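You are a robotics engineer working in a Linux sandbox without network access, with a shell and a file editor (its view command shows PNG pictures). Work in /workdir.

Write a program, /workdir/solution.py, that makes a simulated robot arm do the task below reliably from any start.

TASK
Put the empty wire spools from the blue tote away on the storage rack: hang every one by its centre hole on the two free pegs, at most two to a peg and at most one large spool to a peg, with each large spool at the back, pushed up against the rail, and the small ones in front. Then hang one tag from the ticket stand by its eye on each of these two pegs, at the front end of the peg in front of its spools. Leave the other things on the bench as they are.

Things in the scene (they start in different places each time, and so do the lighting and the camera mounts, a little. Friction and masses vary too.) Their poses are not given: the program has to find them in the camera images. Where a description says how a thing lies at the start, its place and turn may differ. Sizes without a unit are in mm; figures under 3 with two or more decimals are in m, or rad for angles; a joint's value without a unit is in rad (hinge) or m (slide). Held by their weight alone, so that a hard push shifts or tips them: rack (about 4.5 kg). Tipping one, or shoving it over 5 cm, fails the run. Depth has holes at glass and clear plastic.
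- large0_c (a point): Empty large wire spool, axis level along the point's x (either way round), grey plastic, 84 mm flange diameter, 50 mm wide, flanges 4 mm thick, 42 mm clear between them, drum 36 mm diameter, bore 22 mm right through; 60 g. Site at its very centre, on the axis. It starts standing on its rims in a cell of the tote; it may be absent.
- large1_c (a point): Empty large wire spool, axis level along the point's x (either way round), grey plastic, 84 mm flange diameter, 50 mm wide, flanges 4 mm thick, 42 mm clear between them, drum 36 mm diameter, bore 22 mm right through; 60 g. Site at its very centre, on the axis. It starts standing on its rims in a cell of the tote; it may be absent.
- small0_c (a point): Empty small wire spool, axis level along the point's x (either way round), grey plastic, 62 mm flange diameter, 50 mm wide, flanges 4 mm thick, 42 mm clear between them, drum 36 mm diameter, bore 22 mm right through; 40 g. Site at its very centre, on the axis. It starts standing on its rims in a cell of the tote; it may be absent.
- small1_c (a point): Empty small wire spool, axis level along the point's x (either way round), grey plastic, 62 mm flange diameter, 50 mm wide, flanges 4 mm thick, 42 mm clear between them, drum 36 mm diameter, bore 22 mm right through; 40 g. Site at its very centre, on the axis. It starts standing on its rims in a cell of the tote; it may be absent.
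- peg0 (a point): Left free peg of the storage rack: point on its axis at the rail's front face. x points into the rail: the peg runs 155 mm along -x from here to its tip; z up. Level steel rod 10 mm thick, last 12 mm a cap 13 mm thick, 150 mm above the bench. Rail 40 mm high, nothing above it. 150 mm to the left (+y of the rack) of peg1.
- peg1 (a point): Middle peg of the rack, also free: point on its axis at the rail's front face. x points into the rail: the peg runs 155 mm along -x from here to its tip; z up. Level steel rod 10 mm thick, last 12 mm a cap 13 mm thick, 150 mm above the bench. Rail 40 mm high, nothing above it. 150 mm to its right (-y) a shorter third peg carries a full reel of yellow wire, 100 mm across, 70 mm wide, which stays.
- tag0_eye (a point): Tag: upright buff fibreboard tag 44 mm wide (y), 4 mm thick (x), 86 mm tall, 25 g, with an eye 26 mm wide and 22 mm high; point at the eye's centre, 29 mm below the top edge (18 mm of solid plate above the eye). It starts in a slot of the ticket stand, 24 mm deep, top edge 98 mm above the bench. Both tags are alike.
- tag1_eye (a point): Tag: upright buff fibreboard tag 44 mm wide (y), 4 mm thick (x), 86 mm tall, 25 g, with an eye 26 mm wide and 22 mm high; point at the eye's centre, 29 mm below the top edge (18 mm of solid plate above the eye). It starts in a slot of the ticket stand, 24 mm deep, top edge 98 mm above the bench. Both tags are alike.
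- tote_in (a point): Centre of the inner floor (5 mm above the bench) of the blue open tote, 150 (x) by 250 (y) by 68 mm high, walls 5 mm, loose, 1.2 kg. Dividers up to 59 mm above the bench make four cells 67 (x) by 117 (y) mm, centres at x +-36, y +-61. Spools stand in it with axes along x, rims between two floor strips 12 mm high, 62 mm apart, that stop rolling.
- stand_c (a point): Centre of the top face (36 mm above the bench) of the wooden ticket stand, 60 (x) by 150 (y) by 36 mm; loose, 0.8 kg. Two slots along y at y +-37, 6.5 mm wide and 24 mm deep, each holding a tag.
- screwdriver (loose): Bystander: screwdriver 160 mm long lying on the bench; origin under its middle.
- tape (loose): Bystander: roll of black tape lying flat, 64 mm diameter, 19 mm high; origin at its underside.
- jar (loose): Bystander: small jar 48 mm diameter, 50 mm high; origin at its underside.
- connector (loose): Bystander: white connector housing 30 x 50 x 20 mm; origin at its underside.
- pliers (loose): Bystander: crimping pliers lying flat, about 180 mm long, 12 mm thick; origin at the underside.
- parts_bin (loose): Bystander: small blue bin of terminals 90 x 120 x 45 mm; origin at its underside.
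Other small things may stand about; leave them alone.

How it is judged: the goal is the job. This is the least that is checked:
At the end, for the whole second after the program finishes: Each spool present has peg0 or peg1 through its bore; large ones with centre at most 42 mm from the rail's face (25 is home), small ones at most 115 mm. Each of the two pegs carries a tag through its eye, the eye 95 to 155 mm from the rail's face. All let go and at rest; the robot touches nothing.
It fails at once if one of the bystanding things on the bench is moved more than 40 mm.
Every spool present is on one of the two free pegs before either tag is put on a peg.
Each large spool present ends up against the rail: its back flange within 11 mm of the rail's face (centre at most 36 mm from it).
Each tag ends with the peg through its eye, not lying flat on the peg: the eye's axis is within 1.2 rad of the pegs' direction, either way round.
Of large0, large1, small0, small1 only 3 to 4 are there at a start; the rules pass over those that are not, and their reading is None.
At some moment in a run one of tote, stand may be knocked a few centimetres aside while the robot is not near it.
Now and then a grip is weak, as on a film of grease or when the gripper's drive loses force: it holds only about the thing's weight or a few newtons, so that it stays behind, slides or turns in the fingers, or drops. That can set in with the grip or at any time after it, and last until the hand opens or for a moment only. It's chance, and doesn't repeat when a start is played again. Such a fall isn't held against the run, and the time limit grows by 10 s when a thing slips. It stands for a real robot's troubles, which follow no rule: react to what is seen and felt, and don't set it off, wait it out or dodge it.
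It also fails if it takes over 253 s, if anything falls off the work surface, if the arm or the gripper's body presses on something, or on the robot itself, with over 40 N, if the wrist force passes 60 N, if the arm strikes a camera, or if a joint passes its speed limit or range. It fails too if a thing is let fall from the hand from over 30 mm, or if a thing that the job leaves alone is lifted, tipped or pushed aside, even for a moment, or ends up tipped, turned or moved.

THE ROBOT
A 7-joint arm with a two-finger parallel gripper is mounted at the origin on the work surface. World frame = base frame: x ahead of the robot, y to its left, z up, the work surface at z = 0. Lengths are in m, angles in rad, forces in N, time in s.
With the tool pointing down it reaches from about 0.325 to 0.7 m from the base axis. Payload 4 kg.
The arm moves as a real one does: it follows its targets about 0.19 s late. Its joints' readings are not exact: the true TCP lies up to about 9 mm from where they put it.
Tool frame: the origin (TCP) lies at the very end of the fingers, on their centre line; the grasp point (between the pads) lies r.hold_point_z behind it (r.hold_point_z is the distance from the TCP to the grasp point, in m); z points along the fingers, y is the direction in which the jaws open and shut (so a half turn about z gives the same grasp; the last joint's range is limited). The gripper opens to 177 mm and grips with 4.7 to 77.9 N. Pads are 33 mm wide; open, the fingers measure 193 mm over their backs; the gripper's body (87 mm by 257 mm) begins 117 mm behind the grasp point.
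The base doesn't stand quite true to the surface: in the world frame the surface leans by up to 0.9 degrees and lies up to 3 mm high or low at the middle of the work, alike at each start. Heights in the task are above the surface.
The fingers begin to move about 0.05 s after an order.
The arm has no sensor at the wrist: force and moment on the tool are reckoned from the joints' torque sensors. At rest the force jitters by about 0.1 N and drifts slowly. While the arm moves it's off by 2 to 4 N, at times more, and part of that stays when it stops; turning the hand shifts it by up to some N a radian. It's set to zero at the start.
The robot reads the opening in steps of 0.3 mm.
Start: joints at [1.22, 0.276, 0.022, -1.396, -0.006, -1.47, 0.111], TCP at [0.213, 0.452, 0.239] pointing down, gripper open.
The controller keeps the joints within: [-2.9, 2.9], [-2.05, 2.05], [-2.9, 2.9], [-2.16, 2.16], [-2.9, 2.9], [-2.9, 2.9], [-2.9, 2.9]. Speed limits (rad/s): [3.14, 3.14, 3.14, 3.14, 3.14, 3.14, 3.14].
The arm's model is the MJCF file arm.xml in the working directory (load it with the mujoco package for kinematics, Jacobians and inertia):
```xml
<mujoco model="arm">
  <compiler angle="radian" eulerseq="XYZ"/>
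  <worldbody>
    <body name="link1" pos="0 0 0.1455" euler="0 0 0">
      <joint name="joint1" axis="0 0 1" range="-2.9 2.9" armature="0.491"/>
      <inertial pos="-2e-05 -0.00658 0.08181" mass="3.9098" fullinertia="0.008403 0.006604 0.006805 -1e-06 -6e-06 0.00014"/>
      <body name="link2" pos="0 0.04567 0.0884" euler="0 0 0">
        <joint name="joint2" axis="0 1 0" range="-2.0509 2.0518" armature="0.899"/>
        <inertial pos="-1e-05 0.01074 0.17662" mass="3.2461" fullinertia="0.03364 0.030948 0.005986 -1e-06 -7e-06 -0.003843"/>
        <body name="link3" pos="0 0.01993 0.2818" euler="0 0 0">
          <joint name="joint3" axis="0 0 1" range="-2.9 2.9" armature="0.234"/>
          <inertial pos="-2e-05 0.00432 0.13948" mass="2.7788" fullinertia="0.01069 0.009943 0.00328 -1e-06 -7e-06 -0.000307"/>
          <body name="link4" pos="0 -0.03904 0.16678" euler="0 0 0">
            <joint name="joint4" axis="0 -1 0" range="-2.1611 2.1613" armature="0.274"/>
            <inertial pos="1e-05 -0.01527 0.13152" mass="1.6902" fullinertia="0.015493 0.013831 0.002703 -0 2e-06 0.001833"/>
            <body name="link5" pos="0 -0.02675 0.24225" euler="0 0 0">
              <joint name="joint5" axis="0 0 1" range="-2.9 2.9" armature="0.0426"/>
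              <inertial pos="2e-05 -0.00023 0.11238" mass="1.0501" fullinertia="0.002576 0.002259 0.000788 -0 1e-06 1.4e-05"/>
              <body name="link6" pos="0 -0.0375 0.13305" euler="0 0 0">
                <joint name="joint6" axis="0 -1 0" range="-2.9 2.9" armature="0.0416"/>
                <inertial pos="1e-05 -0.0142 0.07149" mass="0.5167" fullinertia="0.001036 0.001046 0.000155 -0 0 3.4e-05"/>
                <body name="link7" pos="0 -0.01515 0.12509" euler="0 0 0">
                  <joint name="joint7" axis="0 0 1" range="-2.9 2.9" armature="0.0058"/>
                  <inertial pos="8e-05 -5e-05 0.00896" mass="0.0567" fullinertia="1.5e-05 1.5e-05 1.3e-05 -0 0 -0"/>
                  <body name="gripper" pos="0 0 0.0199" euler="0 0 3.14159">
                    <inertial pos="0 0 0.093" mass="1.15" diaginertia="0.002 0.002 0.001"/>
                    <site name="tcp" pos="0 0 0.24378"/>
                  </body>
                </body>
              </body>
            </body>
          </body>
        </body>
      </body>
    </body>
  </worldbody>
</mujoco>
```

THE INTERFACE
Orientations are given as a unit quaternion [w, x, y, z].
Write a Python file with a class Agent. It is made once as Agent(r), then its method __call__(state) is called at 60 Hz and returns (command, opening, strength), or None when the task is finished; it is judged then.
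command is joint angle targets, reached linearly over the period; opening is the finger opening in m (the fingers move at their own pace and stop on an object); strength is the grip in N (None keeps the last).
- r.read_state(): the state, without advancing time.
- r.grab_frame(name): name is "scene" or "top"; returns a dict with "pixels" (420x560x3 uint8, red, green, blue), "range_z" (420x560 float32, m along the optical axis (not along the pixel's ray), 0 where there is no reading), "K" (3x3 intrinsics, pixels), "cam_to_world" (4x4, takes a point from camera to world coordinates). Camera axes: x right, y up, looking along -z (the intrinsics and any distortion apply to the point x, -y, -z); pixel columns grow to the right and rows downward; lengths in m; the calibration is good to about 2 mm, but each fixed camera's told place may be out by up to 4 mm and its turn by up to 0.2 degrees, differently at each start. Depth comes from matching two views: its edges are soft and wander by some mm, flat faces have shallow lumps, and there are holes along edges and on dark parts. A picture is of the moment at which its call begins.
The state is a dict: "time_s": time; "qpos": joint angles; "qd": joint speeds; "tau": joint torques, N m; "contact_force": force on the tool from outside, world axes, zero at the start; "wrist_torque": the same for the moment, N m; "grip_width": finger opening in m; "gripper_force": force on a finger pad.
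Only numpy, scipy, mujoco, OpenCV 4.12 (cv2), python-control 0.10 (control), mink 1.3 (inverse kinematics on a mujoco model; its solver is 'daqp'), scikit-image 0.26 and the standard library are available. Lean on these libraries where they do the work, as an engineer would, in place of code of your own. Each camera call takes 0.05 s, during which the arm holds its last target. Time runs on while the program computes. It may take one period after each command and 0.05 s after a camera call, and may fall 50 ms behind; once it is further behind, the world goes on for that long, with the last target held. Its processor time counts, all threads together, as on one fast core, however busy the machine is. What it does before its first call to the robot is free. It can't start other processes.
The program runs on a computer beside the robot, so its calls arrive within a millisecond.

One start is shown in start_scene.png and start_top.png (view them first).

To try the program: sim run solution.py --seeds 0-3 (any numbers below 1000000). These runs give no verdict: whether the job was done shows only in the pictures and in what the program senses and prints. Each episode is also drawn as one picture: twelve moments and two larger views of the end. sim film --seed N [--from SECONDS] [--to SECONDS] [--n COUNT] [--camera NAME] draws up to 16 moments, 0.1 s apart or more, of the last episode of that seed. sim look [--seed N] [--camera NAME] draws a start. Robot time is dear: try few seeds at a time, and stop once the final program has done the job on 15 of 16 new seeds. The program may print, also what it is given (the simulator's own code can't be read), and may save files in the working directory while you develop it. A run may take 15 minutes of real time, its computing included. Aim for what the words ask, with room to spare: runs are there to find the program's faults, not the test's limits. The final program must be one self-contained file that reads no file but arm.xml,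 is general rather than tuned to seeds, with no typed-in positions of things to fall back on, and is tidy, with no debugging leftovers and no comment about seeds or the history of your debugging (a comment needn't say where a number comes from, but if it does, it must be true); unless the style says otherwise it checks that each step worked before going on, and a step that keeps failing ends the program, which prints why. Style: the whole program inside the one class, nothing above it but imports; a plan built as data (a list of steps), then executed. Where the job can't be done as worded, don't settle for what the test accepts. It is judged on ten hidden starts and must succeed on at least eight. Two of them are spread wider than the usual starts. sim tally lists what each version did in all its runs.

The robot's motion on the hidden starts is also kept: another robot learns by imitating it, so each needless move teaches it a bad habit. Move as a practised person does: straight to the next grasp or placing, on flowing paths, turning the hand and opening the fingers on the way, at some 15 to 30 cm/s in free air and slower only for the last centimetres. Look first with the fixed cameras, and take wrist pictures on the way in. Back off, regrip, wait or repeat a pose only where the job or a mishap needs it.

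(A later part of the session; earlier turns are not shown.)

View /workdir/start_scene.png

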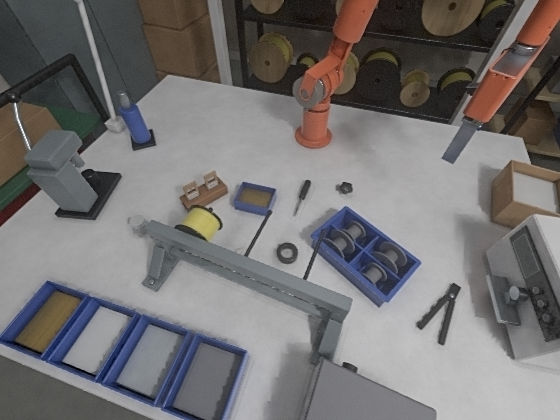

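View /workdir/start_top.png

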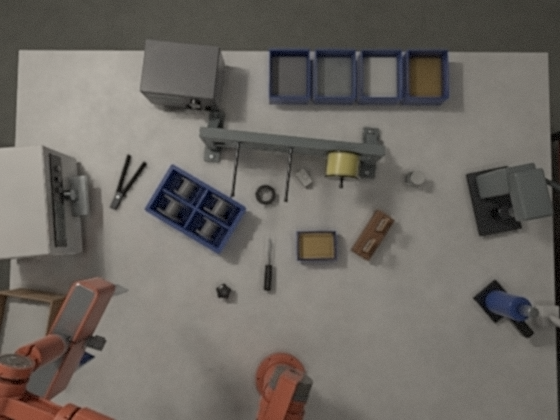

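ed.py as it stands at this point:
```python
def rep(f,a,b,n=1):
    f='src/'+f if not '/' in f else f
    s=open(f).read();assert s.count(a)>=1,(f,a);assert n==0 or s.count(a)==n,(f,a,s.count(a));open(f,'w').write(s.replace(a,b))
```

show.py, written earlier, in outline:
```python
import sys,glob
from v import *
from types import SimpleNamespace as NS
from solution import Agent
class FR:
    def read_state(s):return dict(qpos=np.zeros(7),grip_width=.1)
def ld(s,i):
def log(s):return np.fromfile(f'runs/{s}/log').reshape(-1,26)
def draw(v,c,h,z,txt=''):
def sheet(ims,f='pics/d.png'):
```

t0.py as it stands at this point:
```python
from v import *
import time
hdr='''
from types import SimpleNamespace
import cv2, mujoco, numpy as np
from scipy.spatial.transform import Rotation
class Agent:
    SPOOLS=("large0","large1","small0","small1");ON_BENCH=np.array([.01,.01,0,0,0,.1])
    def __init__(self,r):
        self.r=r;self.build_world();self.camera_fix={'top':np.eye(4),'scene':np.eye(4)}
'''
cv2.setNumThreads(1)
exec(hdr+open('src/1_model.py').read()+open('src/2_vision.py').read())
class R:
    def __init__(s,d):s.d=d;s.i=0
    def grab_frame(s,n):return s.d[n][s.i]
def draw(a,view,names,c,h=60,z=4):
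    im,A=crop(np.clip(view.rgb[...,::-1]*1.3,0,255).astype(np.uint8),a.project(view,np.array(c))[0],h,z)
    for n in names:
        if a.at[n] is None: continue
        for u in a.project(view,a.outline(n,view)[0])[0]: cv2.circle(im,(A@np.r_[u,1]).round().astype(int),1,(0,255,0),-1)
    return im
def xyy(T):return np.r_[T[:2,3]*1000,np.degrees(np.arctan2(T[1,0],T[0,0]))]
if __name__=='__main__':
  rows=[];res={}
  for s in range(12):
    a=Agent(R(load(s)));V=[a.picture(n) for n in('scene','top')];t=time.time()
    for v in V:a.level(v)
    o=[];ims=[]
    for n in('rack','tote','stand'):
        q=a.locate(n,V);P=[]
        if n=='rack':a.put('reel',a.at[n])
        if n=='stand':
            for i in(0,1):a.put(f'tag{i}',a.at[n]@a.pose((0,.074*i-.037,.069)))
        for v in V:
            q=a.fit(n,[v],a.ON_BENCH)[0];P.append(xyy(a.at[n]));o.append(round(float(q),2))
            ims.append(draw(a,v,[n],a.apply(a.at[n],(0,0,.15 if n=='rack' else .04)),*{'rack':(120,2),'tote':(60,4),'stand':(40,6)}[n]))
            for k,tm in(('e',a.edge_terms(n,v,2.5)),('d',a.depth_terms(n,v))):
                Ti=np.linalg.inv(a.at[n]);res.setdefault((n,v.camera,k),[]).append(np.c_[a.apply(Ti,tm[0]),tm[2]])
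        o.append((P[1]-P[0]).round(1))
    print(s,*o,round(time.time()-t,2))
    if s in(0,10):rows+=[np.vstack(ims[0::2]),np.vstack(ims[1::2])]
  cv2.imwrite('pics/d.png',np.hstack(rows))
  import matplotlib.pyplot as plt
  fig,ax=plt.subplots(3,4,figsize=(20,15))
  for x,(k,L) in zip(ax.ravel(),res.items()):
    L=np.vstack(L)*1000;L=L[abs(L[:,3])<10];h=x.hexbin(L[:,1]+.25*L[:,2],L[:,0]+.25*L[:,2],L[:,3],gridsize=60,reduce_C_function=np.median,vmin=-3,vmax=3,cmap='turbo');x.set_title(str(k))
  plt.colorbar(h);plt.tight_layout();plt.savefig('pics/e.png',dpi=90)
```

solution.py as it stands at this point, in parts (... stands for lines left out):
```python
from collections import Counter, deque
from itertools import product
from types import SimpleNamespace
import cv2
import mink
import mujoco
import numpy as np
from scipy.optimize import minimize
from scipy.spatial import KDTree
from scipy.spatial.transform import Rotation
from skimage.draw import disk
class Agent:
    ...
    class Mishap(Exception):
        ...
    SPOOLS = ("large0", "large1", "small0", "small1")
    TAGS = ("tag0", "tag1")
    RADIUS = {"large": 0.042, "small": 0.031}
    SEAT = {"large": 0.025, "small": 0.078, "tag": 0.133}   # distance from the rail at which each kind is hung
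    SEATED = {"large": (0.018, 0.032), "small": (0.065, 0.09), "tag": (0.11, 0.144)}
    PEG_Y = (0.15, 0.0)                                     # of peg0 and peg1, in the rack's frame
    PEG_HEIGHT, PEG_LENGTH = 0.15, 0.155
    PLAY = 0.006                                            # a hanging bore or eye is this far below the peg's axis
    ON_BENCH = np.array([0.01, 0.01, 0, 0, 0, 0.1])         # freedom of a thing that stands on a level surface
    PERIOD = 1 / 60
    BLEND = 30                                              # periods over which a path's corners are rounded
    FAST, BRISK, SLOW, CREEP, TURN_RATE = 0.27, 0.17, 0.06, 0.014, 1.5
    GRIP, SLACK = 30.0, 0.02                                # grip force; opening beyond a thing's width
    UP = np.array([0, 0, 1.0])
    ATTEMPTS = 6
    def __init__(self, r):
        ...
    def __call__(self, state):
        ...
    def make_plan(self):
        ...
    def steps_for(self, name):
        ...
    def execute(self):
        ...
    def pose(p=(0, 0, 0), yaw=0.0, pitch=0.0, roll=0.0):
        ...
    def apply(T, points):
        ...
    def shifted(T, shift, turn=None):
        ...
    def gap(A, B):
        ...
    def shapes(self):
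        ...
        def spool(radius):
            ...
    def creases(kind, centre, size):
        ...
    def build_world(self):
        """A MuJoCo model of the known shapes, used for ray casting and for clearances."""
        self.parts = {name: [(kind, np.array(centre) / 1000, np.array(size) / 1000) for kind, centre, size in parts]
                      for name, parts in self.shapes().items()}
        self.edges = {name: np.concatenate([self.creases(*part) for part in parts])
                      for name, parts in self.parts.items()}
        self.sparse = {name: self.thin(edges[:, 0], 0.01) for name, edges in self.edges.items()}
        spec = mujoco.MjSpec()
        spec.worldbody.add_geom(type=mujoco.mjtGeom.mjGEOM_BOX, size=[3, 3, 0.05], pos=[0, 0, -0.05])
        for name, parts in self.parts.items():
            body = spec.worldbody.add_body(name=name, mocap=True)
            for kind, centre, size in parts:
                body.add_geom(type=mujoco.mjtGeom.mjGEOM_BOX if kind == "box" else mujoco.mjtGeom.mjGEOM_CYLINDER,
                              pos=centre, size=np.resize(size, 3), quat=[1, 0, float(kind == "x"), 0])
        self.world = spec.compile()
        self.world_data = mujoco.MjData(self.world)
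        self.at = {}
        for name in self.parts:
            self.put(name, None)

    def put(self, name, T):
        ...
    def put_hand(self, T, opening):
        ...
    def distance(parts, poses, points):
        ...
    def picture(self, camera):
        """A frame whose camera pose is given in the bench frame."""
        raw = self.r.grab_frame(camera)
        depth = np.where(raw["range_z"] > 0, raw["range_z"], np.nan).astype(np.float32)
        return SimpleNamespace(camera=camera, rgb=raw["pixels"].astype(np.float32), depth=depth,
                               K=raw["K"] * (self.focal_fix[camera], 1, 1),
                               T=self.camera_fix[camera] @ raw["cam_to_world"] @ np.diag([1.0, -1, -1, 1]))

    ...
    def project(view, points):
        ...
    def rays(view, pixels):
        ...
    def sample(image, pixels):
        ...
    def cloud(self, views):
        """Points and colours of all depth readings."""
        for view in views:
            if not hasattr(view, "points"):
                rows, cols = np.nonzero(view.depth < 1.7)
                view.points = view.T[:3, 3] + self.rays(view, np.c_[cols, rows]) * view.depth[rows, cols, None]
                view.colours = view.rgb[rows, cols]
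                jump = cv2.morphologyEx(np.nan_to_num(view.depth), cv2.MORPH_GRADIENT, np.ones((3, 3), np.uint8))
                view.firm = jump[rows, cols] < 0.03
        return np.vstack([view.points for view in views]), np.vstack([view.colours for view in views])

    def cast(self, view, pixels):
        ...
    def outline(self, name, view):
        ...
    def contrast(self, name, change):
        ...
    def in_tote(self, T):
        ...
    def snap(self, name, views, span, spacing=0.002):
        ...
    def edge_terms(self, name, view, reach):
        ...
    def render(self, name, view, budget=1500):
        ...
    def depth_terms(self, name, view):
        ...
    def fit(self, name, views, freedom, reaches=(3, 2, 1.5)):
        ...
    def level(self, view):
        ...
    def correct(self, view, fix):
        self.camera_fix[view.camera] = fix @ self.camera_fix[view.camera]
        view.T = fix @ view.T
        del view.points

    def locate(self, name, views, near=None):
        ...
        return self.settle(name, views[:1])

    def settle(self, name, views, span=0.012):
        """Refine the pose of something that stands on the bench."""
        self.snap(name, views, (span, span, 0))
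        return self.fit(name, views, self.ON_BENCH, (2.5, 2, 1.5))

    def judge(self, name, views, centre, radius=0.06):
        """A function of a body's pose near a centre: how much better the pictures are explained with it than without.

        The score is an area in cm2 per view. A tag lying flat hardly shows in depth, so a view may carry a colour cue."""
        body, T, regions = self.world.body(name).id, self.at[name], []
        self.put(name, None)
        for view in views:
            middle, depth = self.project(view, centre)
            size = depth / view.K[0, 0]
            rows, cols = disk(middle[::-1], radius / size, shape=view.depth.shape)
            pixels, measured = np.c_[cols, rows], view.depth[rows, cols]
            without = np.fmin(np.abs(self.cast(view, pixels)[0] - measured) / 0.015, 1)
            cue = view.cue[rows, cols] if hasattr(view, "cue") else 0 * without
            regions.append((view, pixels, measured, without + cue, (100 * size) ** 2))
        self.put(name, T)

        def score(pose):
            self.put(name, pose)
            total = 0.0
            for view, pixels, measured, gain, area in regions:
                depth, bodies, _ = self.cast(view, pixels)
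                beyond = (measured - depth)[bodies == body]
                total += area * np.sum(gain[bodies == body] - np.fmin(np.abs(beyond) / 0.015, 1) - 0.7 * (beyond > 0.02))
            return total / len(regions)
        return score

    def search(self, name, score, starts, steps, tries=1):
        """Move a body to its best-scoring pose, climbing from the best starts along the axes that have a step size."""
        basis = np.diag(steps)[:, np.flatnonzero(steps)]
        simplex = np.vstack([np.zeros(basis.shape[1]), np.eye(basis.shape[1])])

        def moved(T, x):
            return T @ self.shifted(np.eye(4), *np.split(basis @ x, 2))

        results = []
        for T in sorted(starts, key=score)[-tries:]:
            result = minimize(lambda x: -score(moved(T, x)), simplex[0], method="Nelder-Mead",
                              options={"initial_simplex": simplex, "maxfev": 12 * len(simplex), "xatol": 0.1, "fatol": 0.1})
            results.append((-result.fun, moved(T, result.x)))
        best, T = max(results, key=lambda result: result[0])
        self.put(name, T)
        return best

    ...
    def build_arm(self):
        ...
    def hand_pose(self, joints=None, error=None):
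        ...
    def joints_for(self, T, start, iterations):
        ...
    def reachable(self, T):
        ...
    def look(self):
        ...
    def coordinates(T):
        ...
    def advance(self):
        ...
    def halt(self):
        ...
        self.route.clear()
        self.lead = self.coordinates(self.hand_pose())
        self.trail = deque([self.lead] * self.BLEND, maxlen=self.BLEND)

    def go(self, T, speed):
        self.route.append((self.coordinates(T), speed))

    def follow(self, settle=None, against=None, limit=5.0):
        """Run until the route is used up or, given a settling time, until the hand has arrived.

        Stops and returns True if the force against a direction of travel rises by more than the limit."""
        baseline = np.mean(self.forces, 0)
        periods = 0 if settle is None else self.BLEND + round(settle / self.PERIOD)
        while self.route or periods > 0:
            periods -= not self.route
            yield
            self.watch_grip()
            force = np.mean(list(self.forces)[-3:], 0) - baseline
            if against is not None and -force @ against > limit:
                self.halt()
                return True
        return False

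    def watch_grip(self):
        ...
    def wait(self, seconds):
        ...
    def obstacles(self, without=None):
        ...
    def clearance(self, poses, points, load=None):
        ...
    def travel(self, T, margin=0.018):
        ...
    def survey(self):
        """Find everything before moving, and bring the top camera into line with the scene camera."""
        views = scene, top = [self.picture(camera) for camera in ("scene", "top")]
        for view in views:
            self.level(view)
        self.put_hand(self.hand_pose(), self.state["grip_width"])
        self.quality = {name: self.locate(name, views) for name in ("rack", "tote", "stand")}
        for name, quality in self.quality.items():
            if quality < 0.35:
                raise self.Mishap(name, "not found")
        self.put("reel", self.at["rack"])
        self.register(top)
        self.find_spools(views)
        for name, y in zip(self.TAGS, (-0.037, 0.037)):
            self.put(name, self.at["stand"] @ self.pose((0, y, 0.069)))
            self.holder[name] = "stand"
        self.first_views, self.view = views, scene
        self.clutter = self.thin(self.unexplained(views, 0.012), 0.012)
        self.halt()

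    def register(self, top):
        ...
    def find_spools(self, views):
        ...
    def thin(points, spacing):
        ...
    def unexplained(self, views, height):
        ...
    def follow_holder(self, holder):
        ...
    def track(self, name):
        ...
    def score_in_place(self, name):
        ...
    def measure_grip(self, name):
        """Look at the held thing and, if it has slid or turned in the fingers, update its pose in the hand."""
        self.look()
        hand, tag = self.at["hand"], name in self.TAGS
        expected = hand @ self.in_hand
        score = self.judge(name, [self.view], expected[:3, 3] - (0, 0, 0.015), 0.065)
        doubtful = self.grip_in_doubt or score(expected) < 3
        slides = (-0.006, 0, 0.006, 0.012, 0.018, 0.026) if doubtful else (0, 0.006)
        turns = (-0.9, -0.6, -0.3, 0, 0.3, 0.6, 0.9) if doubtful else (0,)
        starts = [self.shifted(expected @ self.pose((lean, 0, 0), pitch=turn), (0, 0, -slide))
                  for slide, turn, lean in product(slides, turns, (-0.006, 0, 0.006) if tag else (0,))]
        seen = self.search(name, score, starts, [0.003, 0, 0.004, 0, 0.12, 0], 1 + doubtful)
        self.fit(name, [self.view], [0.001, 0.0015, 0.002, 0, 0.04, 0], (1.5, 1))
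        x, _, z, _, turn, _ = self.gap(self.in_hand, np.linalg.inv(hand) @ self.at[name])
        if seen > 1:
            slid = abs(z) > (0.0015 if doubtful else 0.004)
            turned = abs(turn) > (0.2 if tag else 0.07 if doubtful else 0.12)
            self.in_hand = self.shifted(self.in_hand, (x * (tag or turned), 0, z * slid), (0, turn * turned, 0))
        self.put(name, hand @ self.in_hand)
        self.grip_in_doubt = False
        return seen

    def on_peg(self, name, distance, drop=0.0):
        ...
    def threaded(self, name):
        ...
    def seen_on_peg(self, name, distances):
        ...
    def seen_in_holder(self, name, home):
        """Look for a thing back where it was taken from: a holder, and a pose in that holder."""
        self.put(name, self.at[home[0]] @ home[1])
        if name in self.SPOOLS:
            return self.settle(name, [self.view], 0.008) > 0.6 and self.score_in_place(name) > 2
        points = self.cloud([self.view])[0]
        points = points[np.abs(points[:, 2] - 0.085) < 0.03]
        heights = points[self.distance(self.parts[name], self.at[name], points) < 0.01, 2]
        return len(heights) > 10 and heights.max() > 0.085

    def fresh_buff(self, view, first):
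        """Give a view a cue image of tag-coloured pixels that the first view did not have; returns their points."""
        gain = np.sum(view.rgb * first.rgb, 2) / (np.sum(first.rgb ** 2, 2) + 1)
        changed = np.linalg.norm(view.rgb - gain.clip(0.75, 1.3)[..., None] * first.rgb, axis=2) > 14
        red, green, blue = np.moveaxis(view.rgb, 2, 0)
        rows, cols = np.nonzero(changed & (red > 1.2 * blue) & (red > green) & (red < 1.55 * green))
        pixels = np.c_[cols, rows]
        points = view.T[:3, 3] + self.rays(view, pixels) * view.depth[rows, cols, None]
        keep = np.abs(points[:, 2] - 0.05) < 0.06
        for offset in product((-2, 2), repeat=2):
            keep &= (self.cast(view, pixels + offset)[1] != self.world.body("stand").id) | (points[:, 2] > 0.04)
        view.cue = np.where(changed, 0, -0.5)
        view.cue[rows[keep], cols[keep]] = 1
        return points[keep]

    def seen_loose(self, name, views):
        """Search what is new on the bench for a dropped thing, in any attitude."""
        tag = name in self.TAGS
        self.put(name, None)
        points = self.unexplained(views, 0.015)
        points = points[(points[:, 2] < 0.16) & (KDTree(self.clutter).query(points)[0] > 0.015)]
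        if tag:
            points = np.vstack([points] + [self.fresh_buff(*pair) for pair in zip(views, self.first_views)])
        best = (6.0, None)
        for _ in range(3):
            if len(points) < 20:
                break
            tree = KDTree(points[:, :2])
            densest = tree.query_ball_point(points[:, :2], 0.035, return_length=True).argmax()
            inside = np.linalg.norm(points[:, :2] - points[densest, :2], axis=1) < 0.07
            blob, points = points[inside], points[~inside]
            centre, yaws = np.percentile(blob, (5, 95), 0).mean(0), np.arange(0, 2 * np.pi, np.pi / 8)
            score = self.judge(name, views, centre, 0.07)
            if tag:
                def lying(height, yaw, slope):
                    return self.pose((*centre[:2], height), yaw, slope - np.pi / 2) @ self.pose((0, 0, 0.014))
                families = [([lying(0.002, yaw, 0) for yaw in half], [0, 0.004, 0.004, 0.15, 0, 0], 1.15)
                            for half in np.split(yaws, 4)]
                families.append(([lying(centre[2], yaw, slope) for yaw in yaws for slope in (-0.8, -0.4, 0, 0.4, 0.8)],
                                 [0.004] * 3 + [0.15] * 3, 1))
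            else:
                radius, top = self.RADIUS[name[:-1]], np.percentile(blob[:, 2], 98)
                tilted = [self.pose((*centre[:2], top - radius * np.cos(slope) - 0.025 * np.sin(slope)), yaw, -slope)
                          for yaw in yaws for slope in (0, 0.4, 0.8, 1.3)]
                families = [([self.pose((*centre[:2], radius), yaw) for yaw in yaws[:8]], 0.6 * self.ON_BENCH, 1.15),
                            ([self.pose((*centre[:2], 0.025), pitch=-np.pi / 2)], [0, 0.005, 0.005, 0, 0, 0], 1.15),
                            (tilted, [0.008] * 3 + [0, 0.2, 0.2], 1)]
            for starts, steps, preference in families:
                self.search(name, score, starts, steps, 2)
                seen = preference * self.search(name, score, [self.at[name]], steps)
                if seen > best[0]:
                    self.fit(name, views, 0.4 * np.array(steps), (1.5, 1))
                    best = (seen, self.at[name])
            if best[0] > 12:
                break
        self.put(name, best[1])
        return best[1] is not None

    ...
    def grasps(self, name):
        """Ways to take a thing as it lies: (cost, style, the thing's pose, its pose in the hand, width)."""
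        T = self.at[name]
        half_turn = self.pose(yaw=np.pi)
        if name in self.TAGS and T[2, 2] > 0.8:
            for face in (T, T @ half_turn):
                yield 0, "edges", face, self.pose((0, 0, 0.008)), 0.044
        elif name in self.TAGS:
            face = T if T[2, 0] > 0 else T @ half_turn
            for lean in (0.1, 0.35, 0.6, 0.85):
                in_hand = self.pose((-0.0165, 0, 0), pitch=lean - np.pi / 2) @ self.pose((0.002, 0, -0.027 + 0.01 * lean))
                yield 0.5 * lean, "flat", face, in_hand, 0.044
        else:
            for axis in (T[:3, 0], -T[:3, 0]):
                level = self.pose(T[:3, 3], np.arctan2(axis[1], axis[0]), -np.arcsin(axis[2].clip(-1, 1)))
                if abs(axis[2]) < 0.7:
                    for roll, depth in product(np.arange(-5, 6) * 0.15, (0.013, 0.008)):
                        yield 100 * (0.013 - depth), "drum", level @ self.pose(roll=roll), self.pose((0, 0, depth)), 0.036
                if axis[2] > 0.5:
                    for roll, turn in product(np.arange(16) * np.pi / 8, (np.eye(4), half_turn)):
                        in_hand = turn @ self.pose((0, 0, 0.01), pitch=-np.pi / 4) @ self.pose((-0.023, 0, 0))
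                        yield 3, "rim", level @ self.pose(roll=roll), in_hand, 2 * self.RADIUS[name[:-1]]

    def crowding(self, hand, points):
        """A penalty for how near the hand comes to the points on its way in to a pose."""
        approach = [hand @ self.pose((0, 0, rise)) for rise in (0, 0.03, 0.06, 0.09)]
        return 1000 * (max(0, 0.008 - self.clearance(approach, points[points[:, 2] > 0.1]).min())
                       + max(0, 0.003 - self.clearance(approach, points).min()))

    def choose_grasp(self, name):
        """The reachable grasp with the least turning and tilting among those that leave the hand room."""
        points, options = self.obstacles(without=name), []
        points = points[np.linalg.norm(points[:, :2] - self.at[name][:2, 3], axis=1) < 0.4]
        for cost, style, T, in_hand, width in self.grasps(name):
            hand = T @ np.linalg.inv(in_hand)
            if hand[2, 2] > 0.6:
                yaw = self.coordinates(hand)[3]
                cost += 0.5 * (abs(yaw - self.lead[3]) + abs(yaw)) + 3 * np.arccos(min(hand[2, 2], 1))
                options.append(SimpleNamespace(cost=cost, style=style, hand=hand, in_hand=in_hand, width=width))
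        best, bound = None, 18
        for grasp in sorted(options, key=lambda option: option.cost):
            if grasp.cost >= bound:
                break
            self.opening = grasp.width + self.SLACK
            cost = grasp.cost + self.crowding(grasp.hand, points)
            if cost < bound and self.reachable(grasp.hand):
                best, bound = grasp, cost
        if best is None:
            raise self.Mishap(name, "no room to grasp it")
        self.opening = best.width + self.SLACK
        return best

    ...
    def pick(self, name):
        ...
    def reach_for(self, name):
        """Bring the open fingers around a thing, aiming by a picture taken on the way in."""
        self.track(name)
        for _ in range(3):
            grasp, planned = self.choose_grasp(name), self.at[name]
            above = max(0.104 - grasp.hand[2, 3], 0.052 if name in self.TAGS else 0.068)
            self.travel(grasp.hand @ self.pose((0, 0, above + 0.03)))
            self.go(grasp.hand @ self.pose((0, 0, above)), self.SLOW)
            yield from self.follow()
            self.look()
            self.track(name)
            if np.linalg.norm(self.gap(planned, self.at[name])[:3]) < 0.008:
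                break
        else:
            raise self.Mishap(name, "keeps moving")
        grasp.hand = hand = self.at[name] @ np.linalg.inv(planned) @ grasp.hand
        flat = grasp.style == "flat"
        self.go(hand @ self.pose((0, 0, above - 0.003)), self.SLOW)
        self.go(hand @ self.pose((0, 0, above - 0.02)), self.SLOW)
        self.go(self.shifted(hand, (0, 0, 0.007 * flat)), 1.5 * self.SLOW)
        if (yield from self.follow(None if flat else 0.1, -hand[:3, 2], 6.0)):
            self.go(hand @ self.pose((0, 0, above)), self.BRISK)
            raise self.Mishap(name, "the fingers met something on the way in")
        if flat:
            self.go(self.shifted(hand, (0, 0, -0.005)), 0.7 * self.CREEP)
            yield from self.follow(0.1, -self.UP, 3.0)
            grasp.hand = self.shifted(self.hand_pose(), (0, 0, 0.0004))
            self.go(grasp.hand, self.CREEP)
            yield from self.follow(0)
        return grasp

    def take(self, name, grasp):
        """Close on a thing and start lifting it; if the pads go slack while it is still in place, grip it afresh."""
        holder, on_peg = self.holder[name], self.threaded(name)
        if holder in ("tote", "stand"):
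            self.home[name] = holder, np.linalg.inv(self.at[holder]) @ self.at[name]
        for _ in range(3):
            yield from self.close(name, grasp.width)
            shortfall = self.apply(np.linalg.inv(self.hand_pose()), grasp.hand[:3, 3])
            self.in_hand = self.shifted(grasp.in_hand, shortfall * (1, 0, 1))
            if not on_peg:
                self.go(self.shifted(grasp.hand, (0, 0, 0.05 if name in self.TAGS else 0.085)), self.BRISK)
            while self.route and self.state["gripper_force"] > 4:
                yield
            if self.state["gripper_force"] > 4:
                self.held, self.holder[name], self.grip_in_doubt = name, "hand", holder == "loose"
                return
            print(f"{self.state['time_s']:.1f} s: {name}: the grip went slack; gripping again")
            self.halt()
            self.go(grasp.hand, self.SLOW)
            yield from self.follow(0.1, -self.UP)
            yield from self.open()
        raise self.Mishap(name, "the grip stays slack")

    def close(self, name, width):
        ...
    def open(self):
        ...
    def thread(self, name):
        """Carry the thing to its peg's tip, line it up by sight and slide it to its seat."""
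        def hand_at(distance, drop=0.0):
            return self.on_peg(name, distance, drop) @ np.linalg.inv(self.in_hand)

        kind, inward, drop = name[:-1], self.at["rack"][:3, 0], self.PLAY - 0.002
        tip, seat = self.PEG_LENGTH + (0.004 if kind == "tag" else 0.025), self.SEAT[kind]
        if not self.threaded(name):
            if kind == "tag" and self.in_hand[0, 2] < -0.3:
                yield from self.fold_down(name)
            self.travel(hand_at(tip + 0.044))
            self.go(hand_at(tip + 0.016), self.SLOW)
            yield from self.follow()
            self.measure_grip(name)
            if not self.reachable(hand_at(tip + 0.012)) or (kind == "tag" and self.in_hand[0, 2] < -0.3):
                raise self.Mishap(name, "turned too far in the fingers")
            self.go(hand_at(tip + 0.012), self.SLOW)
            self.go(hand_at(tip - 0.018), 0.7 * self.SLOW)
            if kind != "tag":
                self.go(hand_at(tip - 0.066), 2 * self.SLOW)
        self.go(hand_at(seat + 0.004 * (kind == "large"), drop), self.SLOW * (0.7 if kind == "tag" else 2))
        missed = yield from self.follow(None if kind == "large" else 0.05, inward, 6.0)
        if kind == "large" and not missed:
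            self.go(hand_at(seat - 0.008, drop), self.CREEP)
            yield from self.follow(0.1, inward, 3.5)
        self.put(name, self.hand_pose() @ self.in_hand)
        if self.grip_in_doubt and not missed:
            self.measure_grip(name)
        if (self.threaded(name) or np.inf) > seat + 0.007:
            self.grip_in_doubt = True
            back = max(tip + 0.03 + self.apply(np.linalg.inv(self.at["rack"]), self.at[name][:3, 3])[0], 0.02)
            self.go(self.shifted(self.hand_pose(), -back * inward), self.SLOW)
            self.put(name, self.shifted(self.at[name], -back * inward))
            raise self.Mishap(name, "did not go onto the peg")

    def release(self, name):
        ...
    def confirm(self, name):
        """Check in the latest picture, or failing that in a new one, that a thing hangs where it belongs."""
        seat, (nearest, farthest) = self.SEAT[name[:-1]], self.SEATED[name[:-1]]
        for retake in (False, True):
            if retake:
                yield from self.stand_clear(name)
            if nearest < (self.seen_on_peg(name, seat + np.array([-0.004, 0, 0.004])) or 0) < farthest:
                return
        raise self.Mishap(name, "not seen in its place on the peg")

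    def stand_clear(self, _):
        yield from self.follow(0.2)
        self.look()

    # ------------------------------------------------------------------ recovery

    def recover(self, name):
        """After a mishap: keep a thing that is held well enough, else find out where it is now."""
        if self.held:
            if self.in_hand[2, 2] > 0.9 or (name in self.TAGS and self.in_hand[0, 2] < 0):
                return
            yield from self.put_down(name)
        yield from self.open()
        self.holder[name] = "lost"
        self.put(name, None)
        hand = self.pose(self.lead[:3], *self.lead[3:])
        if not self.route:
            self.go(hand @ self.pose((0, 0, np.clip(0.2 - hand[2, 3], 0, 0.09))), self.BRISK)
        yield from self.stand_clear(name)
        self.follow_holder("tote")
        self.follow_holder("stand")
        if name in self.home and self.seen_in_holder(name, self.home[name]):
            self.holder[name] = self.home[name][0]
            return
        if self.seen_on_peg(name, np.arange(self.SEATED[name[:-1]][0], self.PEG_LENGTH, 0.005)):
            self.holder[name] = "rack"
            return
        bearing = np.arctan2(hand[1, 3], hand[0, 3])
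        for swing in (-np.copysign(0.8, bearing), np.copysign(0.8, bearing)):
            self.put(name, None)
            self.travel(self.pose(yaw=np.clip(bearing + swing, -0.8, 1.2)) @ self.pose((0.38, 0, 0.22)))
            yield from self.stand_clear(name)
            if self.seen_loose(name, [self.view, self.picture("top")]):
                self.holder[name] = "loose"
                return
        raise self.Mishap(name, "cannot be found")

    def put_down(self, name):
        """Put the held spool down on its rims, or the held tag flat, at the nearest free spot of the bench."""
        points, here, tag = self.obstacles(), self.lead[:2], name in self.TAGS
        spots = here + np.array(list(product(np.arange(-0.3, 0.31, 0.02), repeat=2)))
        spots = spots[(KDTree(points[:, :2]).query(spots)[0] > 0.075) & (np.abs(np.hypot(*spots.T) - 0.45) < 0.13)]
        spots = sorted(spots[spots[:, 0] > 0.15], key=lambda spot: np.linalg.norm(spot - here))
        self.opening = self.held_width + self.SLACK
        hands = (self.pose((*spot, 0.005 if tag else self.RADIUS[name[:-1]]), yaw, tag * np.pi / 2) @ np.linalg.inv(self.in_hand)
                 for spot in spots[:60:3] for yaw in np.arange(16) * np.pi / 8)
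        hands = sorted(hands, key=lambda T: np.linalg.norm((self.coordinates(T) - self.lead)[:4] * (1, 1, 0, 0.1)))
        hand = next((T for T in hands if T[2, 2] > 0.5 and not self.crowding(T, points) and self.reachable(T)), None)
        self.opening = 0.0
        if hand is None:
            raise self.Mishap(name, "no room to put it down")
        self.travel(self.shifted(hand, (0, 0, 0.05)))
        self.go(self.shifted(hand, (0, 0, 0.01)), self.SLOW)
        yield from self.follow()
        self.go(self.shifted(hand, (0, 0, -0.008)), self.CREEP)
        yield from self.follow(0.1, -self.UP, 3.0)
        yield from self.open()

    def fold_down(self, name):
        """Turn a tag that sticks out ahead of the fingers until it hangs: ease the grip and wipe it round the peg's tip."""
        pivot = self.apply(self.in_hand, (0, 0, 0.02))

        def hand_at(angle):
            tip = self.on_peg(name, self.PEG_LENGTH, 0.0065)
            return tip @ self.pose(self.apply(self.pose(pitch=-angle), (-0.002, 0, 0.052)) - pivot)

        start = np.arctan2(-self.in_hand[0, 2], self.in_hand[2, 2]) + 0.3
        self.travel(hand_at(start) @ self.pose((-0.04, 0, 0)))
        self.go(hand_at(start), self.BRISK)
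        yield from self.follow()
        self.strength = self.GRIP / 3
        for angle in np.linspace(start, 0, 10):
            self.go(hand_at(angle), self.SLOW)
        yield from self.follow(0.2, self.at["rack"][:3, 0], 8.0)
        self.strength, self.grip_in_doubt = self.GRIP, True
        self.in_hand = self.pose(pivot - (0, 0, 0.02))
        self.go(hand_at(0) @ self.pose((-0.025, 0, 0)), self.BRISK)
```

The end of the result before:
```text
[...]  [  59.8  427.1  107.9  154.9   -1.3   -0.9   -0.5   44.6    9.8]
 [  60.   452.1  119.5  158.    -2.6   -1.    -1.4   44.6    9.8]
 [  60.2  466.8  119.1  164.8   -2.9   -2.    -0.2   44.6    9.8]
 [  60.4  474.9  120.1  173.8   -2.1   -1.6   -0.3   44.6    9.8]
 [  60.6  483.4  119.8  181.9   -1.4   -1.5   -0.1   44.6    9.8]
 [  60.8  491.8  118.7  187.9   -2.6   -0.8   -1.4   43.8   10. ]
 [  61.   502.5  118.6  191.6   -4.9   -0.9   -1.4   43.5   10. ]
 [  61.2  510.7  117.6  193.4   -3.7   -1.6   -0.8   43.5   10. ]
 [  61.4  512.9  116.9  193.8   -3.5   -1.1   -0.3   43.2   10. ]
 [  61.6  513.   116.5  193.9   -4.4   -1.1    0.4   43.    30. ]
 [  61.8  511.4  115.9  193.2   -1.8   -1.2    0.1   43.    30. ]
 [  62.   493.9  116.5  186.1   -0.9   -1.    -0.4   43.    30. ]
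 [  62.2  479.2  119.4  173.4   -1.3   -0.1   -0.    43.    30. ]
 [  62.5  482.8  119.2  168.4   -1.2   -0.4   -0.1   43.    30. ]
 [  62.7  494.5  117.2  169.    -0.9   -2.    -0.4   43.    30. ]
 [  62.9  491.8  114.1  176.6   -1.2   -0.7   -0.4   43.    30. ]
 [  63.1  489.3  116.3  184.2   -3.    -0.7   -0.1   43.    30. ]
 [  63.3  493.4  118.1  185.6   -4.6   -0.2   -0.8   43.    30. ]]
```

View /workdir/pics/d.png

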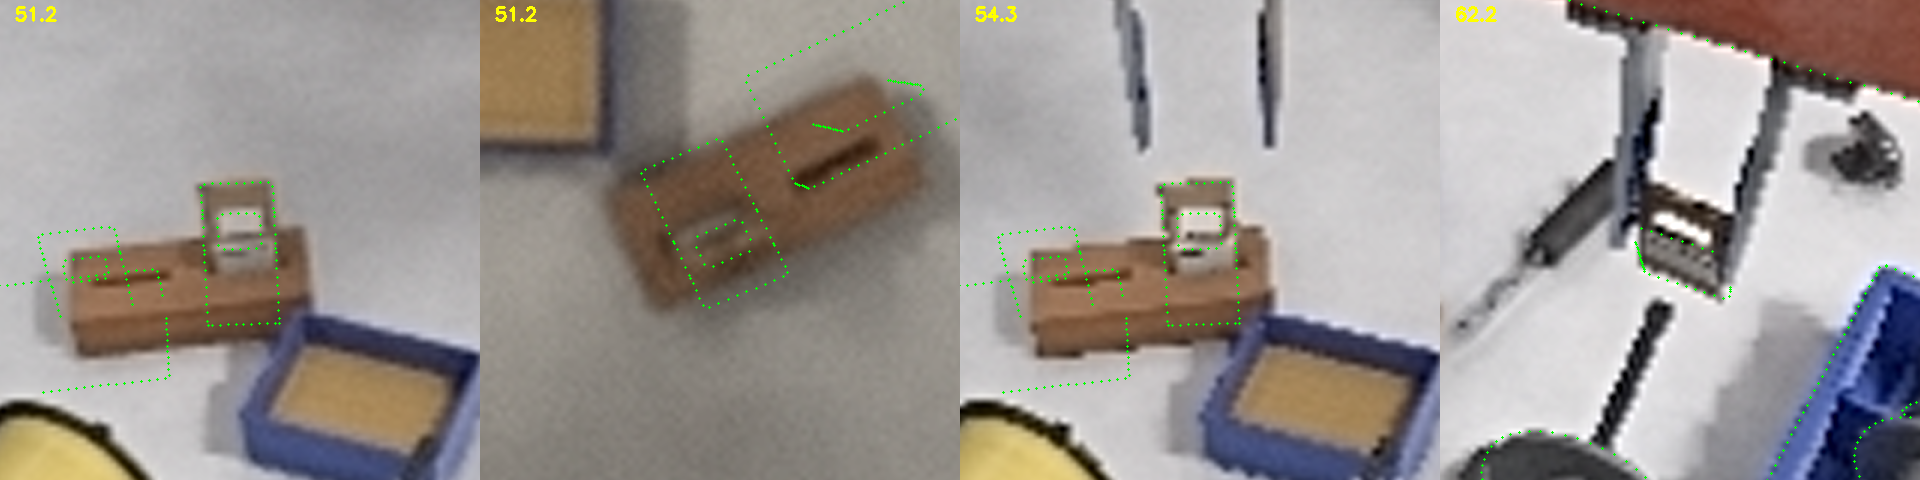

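```bash
cd /workdir; python - <<'E'
from ed import rep
def between(f,a,b,new):
    s=open('src/'+f).read();i=s.index(a);j=s.index(b,i);open('src/'+f,'w').write(s[:i]+new+s[j:])
open('ed.py','a').write('''def between(f,a,b,new):
    s=open('src/'+f).read();i=s.index(a);j=s.index(b,i);open('src/'+f,'w').write(s[:i]+new+s[j:])
''')
between('2_vision.py','    def judge(','    def search(','''    def judge(self, name, views, centre, radius=0.06):
        """A function of a body's pose near a centre: the area in cm2 per view that is better explained with it there.

        A view may carry an earlier one, which stands for the clutter, and a map of where tag colour has appeared."""
        body, T, regions = self.world.body(name).id, self.at[name], []
        self.put(name, None)
        for view in views:
            middle, depth = self.project(view, centre)
            size = depth / view.K[0, 0]
            rows, cols = disk(middle[::-1], radius / size, shape=view.depth.shape)
            pixels, measured = np.c_[cols, rows], view.depth[rows, cols]
            without = np.abs(self.cast(view, pixels)[0] - measured)
            if view.earlier:
                without = np.fmin(without, np.abs(view.earlier.depth[rows, cols] - measured))
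            buff = None if view.buff is None else view.buff[rows, cols]
            regions.append((view, pixels, measured, np.fmin(without / 0.015, 1), buff, (100 * size) ** 2))
        self.put(name, T)

        def score(pose):
            self.put(name, pose)
            total = 0.0
            for view, pixels, measured, without, buff, area in regions:
                depth, bodies, _ = self.cast(view, pixels)
                hit = bodies == body
                beyond = (measured - depth)[hit]
                total += area * np.sum(without[hit] - np.fmin(np.abs(beyond) / 0.015, 1) - 0.7 * (beyond > 0.02))
                if buff is not None:
                    local = (view.T[:3, 3] + self.rays(view, pixels[hit]) * depth[hit, None] - pose[:3, 3]) @ pose[:3, :3]
                    label = np.all(np.abs(local[:, 1:] - (0, -0.029)) < (0.018, 0.0135), 1)
                    total += area * np.nansum(np.where(label, -1, 1) * (2 * buff[hit] - 0.8))
            return total / len(regions)
        return score

''')
rep('2_vision.py',"K=raw[\"K\"] * (self.focal_fix[camera], 1, 1),","K=raw[\"K\"] * (self.focal_fix[camera], 1, 1), points=None, earlier=None, buff=None,")
rep('2_vision.py','if not hasattr(view, "points"):','if view.points is None:');rep('2_vision.py','        view.T = fix @ view.T\n        del view.points','        view.T, view.points = fix @ view.T, None')
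f='4_task.py'
between(f,'        points = self.cloud([self.view])[0]\n        points = points[np.abs','        best = (6.0, None)','''        points = self.cloud([self.view])[0]
        heights = points[np.linalg.norm(points[:, :2] - self.at[name][:2, 3], axis=1) < 0.025, 2]
        return np.sum(np.abs(heights - 0.09) < 0.015) > 3 and np.sum(np.abs(heights - 0.12) < 0.012) < 3

    def mark_buff(self, view, first):
        """Mark in a view the tag-coloured pixels that the first view did not have, and return their points."""
        tint = np.median(first.rgb[::8, ::8].reshape(-1, 3), 0)
        now, then = ((v.rgb + 10) / (tint + 10) for v in (view, first))
        buff, buff_before = (np.clip((1 - c[..., 2] / c[..., 0]) / 0.3, 0, 1) for c in (now, then))
        known = (buff_before < 0.4) & (now[..., 0] < 1.5 * now[..., 1]) & ~(first.depth < view.depth - 0.08)
        rows, cols = np.nonzero(known & (buff > 0.4))
        pixels = np.c_[cols, rows]
        points = view.T[:3, 3] + self.rays(view, pixels) * view.depth[rows, cols, None]
        keep = ~(np.abs(points[:, 2] - 0.06) > 0.07)
        wooden = [self.world.body(name).id for name in ("stand",) + self.TAGS]
        for offset in product((-2, 0, 2), repeat=2):
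            keep &= ~np.isin(self.cast(view, pixels + offset)[1], wooden)
        known[rows, cols] = keep
        view.earlier, view.buff = first, np.where(known, buff, np.nan)
        return points[keep & np.isfinite(points[:, 2])]

    def seen_loose(self, name, views):
        """Search what is new on the bench for a dropped thing, in any attitude."""
        tag = name in self.TAGS
        self.put(name, None)
        points = self.unexplained(views, 0.015)
        points = points[(points[:, 2] < 0.16) & (KDTree(self.clutter).query(points)[0] > 0.015)]
        if tag:
            points = np.vstack([points] + [self.mark_buff(*pair) for pair in zip(views, self.first_views)])
        points = points[(np.hypot(*points.T[:2]) < 0.8) & (np.abs(points[:, 1]) < 0.62)]
''')
between(f,'                def lying(','            else:\n                radius, top','''                def lying(height, yaw, slope):
                    return self.pose((*centre[:2], height), yaw, slope - np.pi / 2) @ self.pose((0, 0, 0.014))
                flat, free = [0, 0.005, 0.005, 0.15, 0, 0], [0.005] * 3 + [0.15] * 3
                families = [([lying(0.002, yaw, 0) for yaw in part], flat, 1.1) for part in np.split(yaws, 4)]
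                families += [([lying(height, yaw, side * slope) for yaw in yaws for slope in (0, 0.4, 0.8, 1.2, 1.5)
                               for height in (centre[2], centre[2] - 0.01)], free, 1) for side in (-1, 1)]
''')
rep(f,'''            turned = abs(turn) > (0.2 if tag else 0.07 if doubtful else 0.12)
''','''            turned = tag or abs(turn) > (0.07 if doubtful else 0.12)
''');rep(f,"x * (tag or turned)","x * turned")
f='3_motion.py'
between(f,'    def halt(','    def go(','''    def halt(self, recoil=0.0):
        """Drop the route and hold the hand where it is, or a recoil away from there."""
        self.route.clear()
        self.lead = self.coordinates(self.shifted(self.hand_pose(), recoil))
        self.trail = deque([self.lead] * self.BLEND, maxlen=self.BLEND)

''')
rep(f,"against=None, limit=5.0):","against=None, touch=False):")
rep(f,"Stops and returns True if the force against a direction of travel rises by more than the limit.","Given a direction of travel, returns True on meeting resistance: it stays on a touch and recoils from a bump.")
rep(f,"> limit:\n                self.halt()","> (self.TOUCH if touch else self.BUMP):\n                self.halt(0.0 if touch else -0.006 * against)")
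rep('0_head.py',"    UP = ","    TOUCH, BUMP = 3.3, 6.0                                  # force of a contact that is sought, and of one that is not\n    UP = ")
rep('1_model.py',"self.thin(edges[:, 0], 0.01)","self.thin(edges[:, 0], 0.008)")
f='5_act.py'
between(f,'        if name in self.TAGS and T[2, 2] > 0.8:','        else:\n            for axis','''        if name in self.TAGS:
            for face in (T, T @ half_turn):
                yield 0, "edges", face, self.pose((0, 0, 0.008)), 0.044
                for angle in (0.6, 0.9, 1.2, np.pi / 2, 1.9) if self.holder[name] == "loose" else ():
                    in_hand = self.pose((0.006 if angle > 1.5 else -0.008, 0, 0.008), pitch=-angle) @ self.pose((0, 0, -0.02))
                    yield 1.5, "pivot", face, in_hand, 0.044
''')
between(f,'        return 1000 * (max(0, 0.008','    def choose_grasp','''        return (1000 * max(0, 0.008 - self.clearance(approach, points[points[:, 2] > 0.1]).min())
                + 3000 * max(0, 0.003 - self.clearance(approach, points).min()))

''')
between(f,'        flat = grasp.style','    def take(','''        corners = list(product((-0.0165, 0.0165), (-self.opening / 2, self.opening / 2), (0,)))
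        lift = max(0, 0.006 - self.apply(hand, corners)[:, 2].min())
        speed = self.SLOW * (0.7 if self.holder[name] == "loose" else 1)
        self.go(hand @ self.pose((0, 0, above - 0.003)), self.SLOW)
        self.go(hand @ self.pose((0, 0, above - 0.022)), 0.85 * speed)
        self.go(self.shifted(hand, (0, 0, lift)), 1.25 * speed)
        if (yield from self.follow(None if lift else 0.1, -hand[:3, 2])):
            self.go(hand @ self.pose((0, 0, above)), self.BRISK)
            raise self.Mishap(name, "the fingers met something on the way in")
        if lift:
            self.go(self.shifted(hand, (0, 0, lift - 0.012)), 0.6 * self.CREEP)
            yield from self.follow(0.1, -self.UP, touch=True)
            self.go(self.shifted(self.hand_pose(), (0, 0, 0.0005)), self.CREEP)
            yield from self.follow(0)
        return grasp

''')
rep(f,"        for _ in range(3):\n            yield from self.close","        hand = self.pose(self.lead[:3], *self.lead[3:])\n        for _ in range(3):\n            yield from self.close")
rep(f,"self.go(self.shifted(grasp.hand, (0, 0, 0.05","self.go(self.shifted(hand, (0, 0, 0.05");rep(f,"self.go(grasp.hand, self.SLOW)","self.go(hand, 0.7 * self.SLOW)")
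rep(f,"inward, 6.0)","inward)");rep(f,"inward, 3.5)","inward, touch=True)");rep(f,"-self.UP, 3.0)","-self.UP, touch=True)");rep(f,"[:3, 0], 8.0)","[:3, 0])")
rep(f,"            return self.on_peg(name, distance, drop) @ np.linalg.inv(self.in_hand)","            lean = np.clip(self.in_hand[0, 2], -0.2, 0.2) if kind == \"tag\" else 0\n            return self.on_peg(name, distance, drop) @ self.pose(pitch=lean) @ np.linalg.inv(self.in_hand)")
rep(f,'''        yield from self.stand_clear(name)
        self.follow_holder("tote")
        self.follow_holder("stand")
''','''        yield from self.stand_clear(name)
''')
rep(f,'''        yield from self.follow(0.2)
        self.look()
''','''        yield from self.follow(0.2)
        self.look()
        self.follow_holder("tote")
        self.follow_holder("stand")
''')
rep(f,'''        hands = (self.pose((*spot, 0.005 if tag else self.RADIUS[name[:-1]]), yaw, tag * np.pi / 2) @ np.linalg.inv(self.in_hand)
''','''        pitch = min(np.arcsin(self.in_hand[0, 2]) + 0.7, 1.3) if tag else 0
        height = 0.057 * np.cos(pitch) + 0.002 if tag else self.RADIUS[name[:-1]]
        hands = (self.pose((*spot, height), yaw, pitch) @ np.linalg.inv(self.in_hand)
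''')
rep(f,"or the held tag flat,","or lay the held tag down,")
rep(f,"above = max(0.104 - grasp.hand[2, 3], 0.052 if name in self.TAGS else 0.068)","above = max(0.102 - grasp.hand[2, 3], 0.052 if name in self.TAGS else 0.068)")
rep(f,"(0, 0, above - 0.022)), 0.85","(0, 0, 0.038)), 0.9")
E
cat src/*.py > solution.py; python -m pyflakes solution.py
cat > a8.py <<'E'
from show import *
import time
def L(s,i):
    v=ld(s,i);v.points=v.earlier=v.buff=None;return v
ims=[]
for arg in sys.argv[1:]:
    s,i,n=arg.split(':');i=int(i)
    a.first_views=[L(s,0),L(s,1)];a.clutter=a.thin(a.unexplained(a.first_views,.012),.012)
    V=[L(s,i),L(s,i+1)];t=time.time();sc=[];o=Agent.search
    def S(*k):
        r=o(a,*k)
        if len(k)==4:sc.append(round(float(r),1))
        return r
    a.search=S;print(arg,a.seen_loose(n,V),sc,time.time()-t)
    if a.at[n] is not None:ims+=[draw(v,a.at[n][:3,3],30,8,arg) for v in V]
sheet(ims)
E
python a8.py k1:15:tag1 k2:15:tag0 k3:19:tag0 k5:15:tag0 k6:12:tag1 k3:4:small0
```

View /workdir/pics/d.png

```text
k1:15:tag1 True [10.5, 4.3, 10.6, 10.6, 21.1, 21.2] 1.8106679916381836
k2:15:tag0 True [5.4, 5.3, 12.9, 12.9, 13.0, 13.0] 1.6704487800598145
k3:19:tag0 True [8.1, 8.6, 12.9, 5.9, 25.1, 25.1] 1.461679458618164
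k5:15:tag0 True [0.0, 0.0, 0.0, 0.0, 6.0, 8.0, -8.4, -7.9, -25.3, 0.0, -2.5, -0.3, 0.0, 0.0, 0.0, 0.0, 0.0, -2.6] 4.112177848815918
k6:12:tag1 True [-4.8, -4.2, -8.4, -8.3, 5.7, 10.3, 0.0, 0.0, -25.5, -10.1, -2.7, -0.7, -6.5, 0.0, -1.9, -2.6, 0.0, 0.0] 4.6933300495147705
k3:4:small0 True [1.2, 0.7, 16.3] 0.9161033630371094
```

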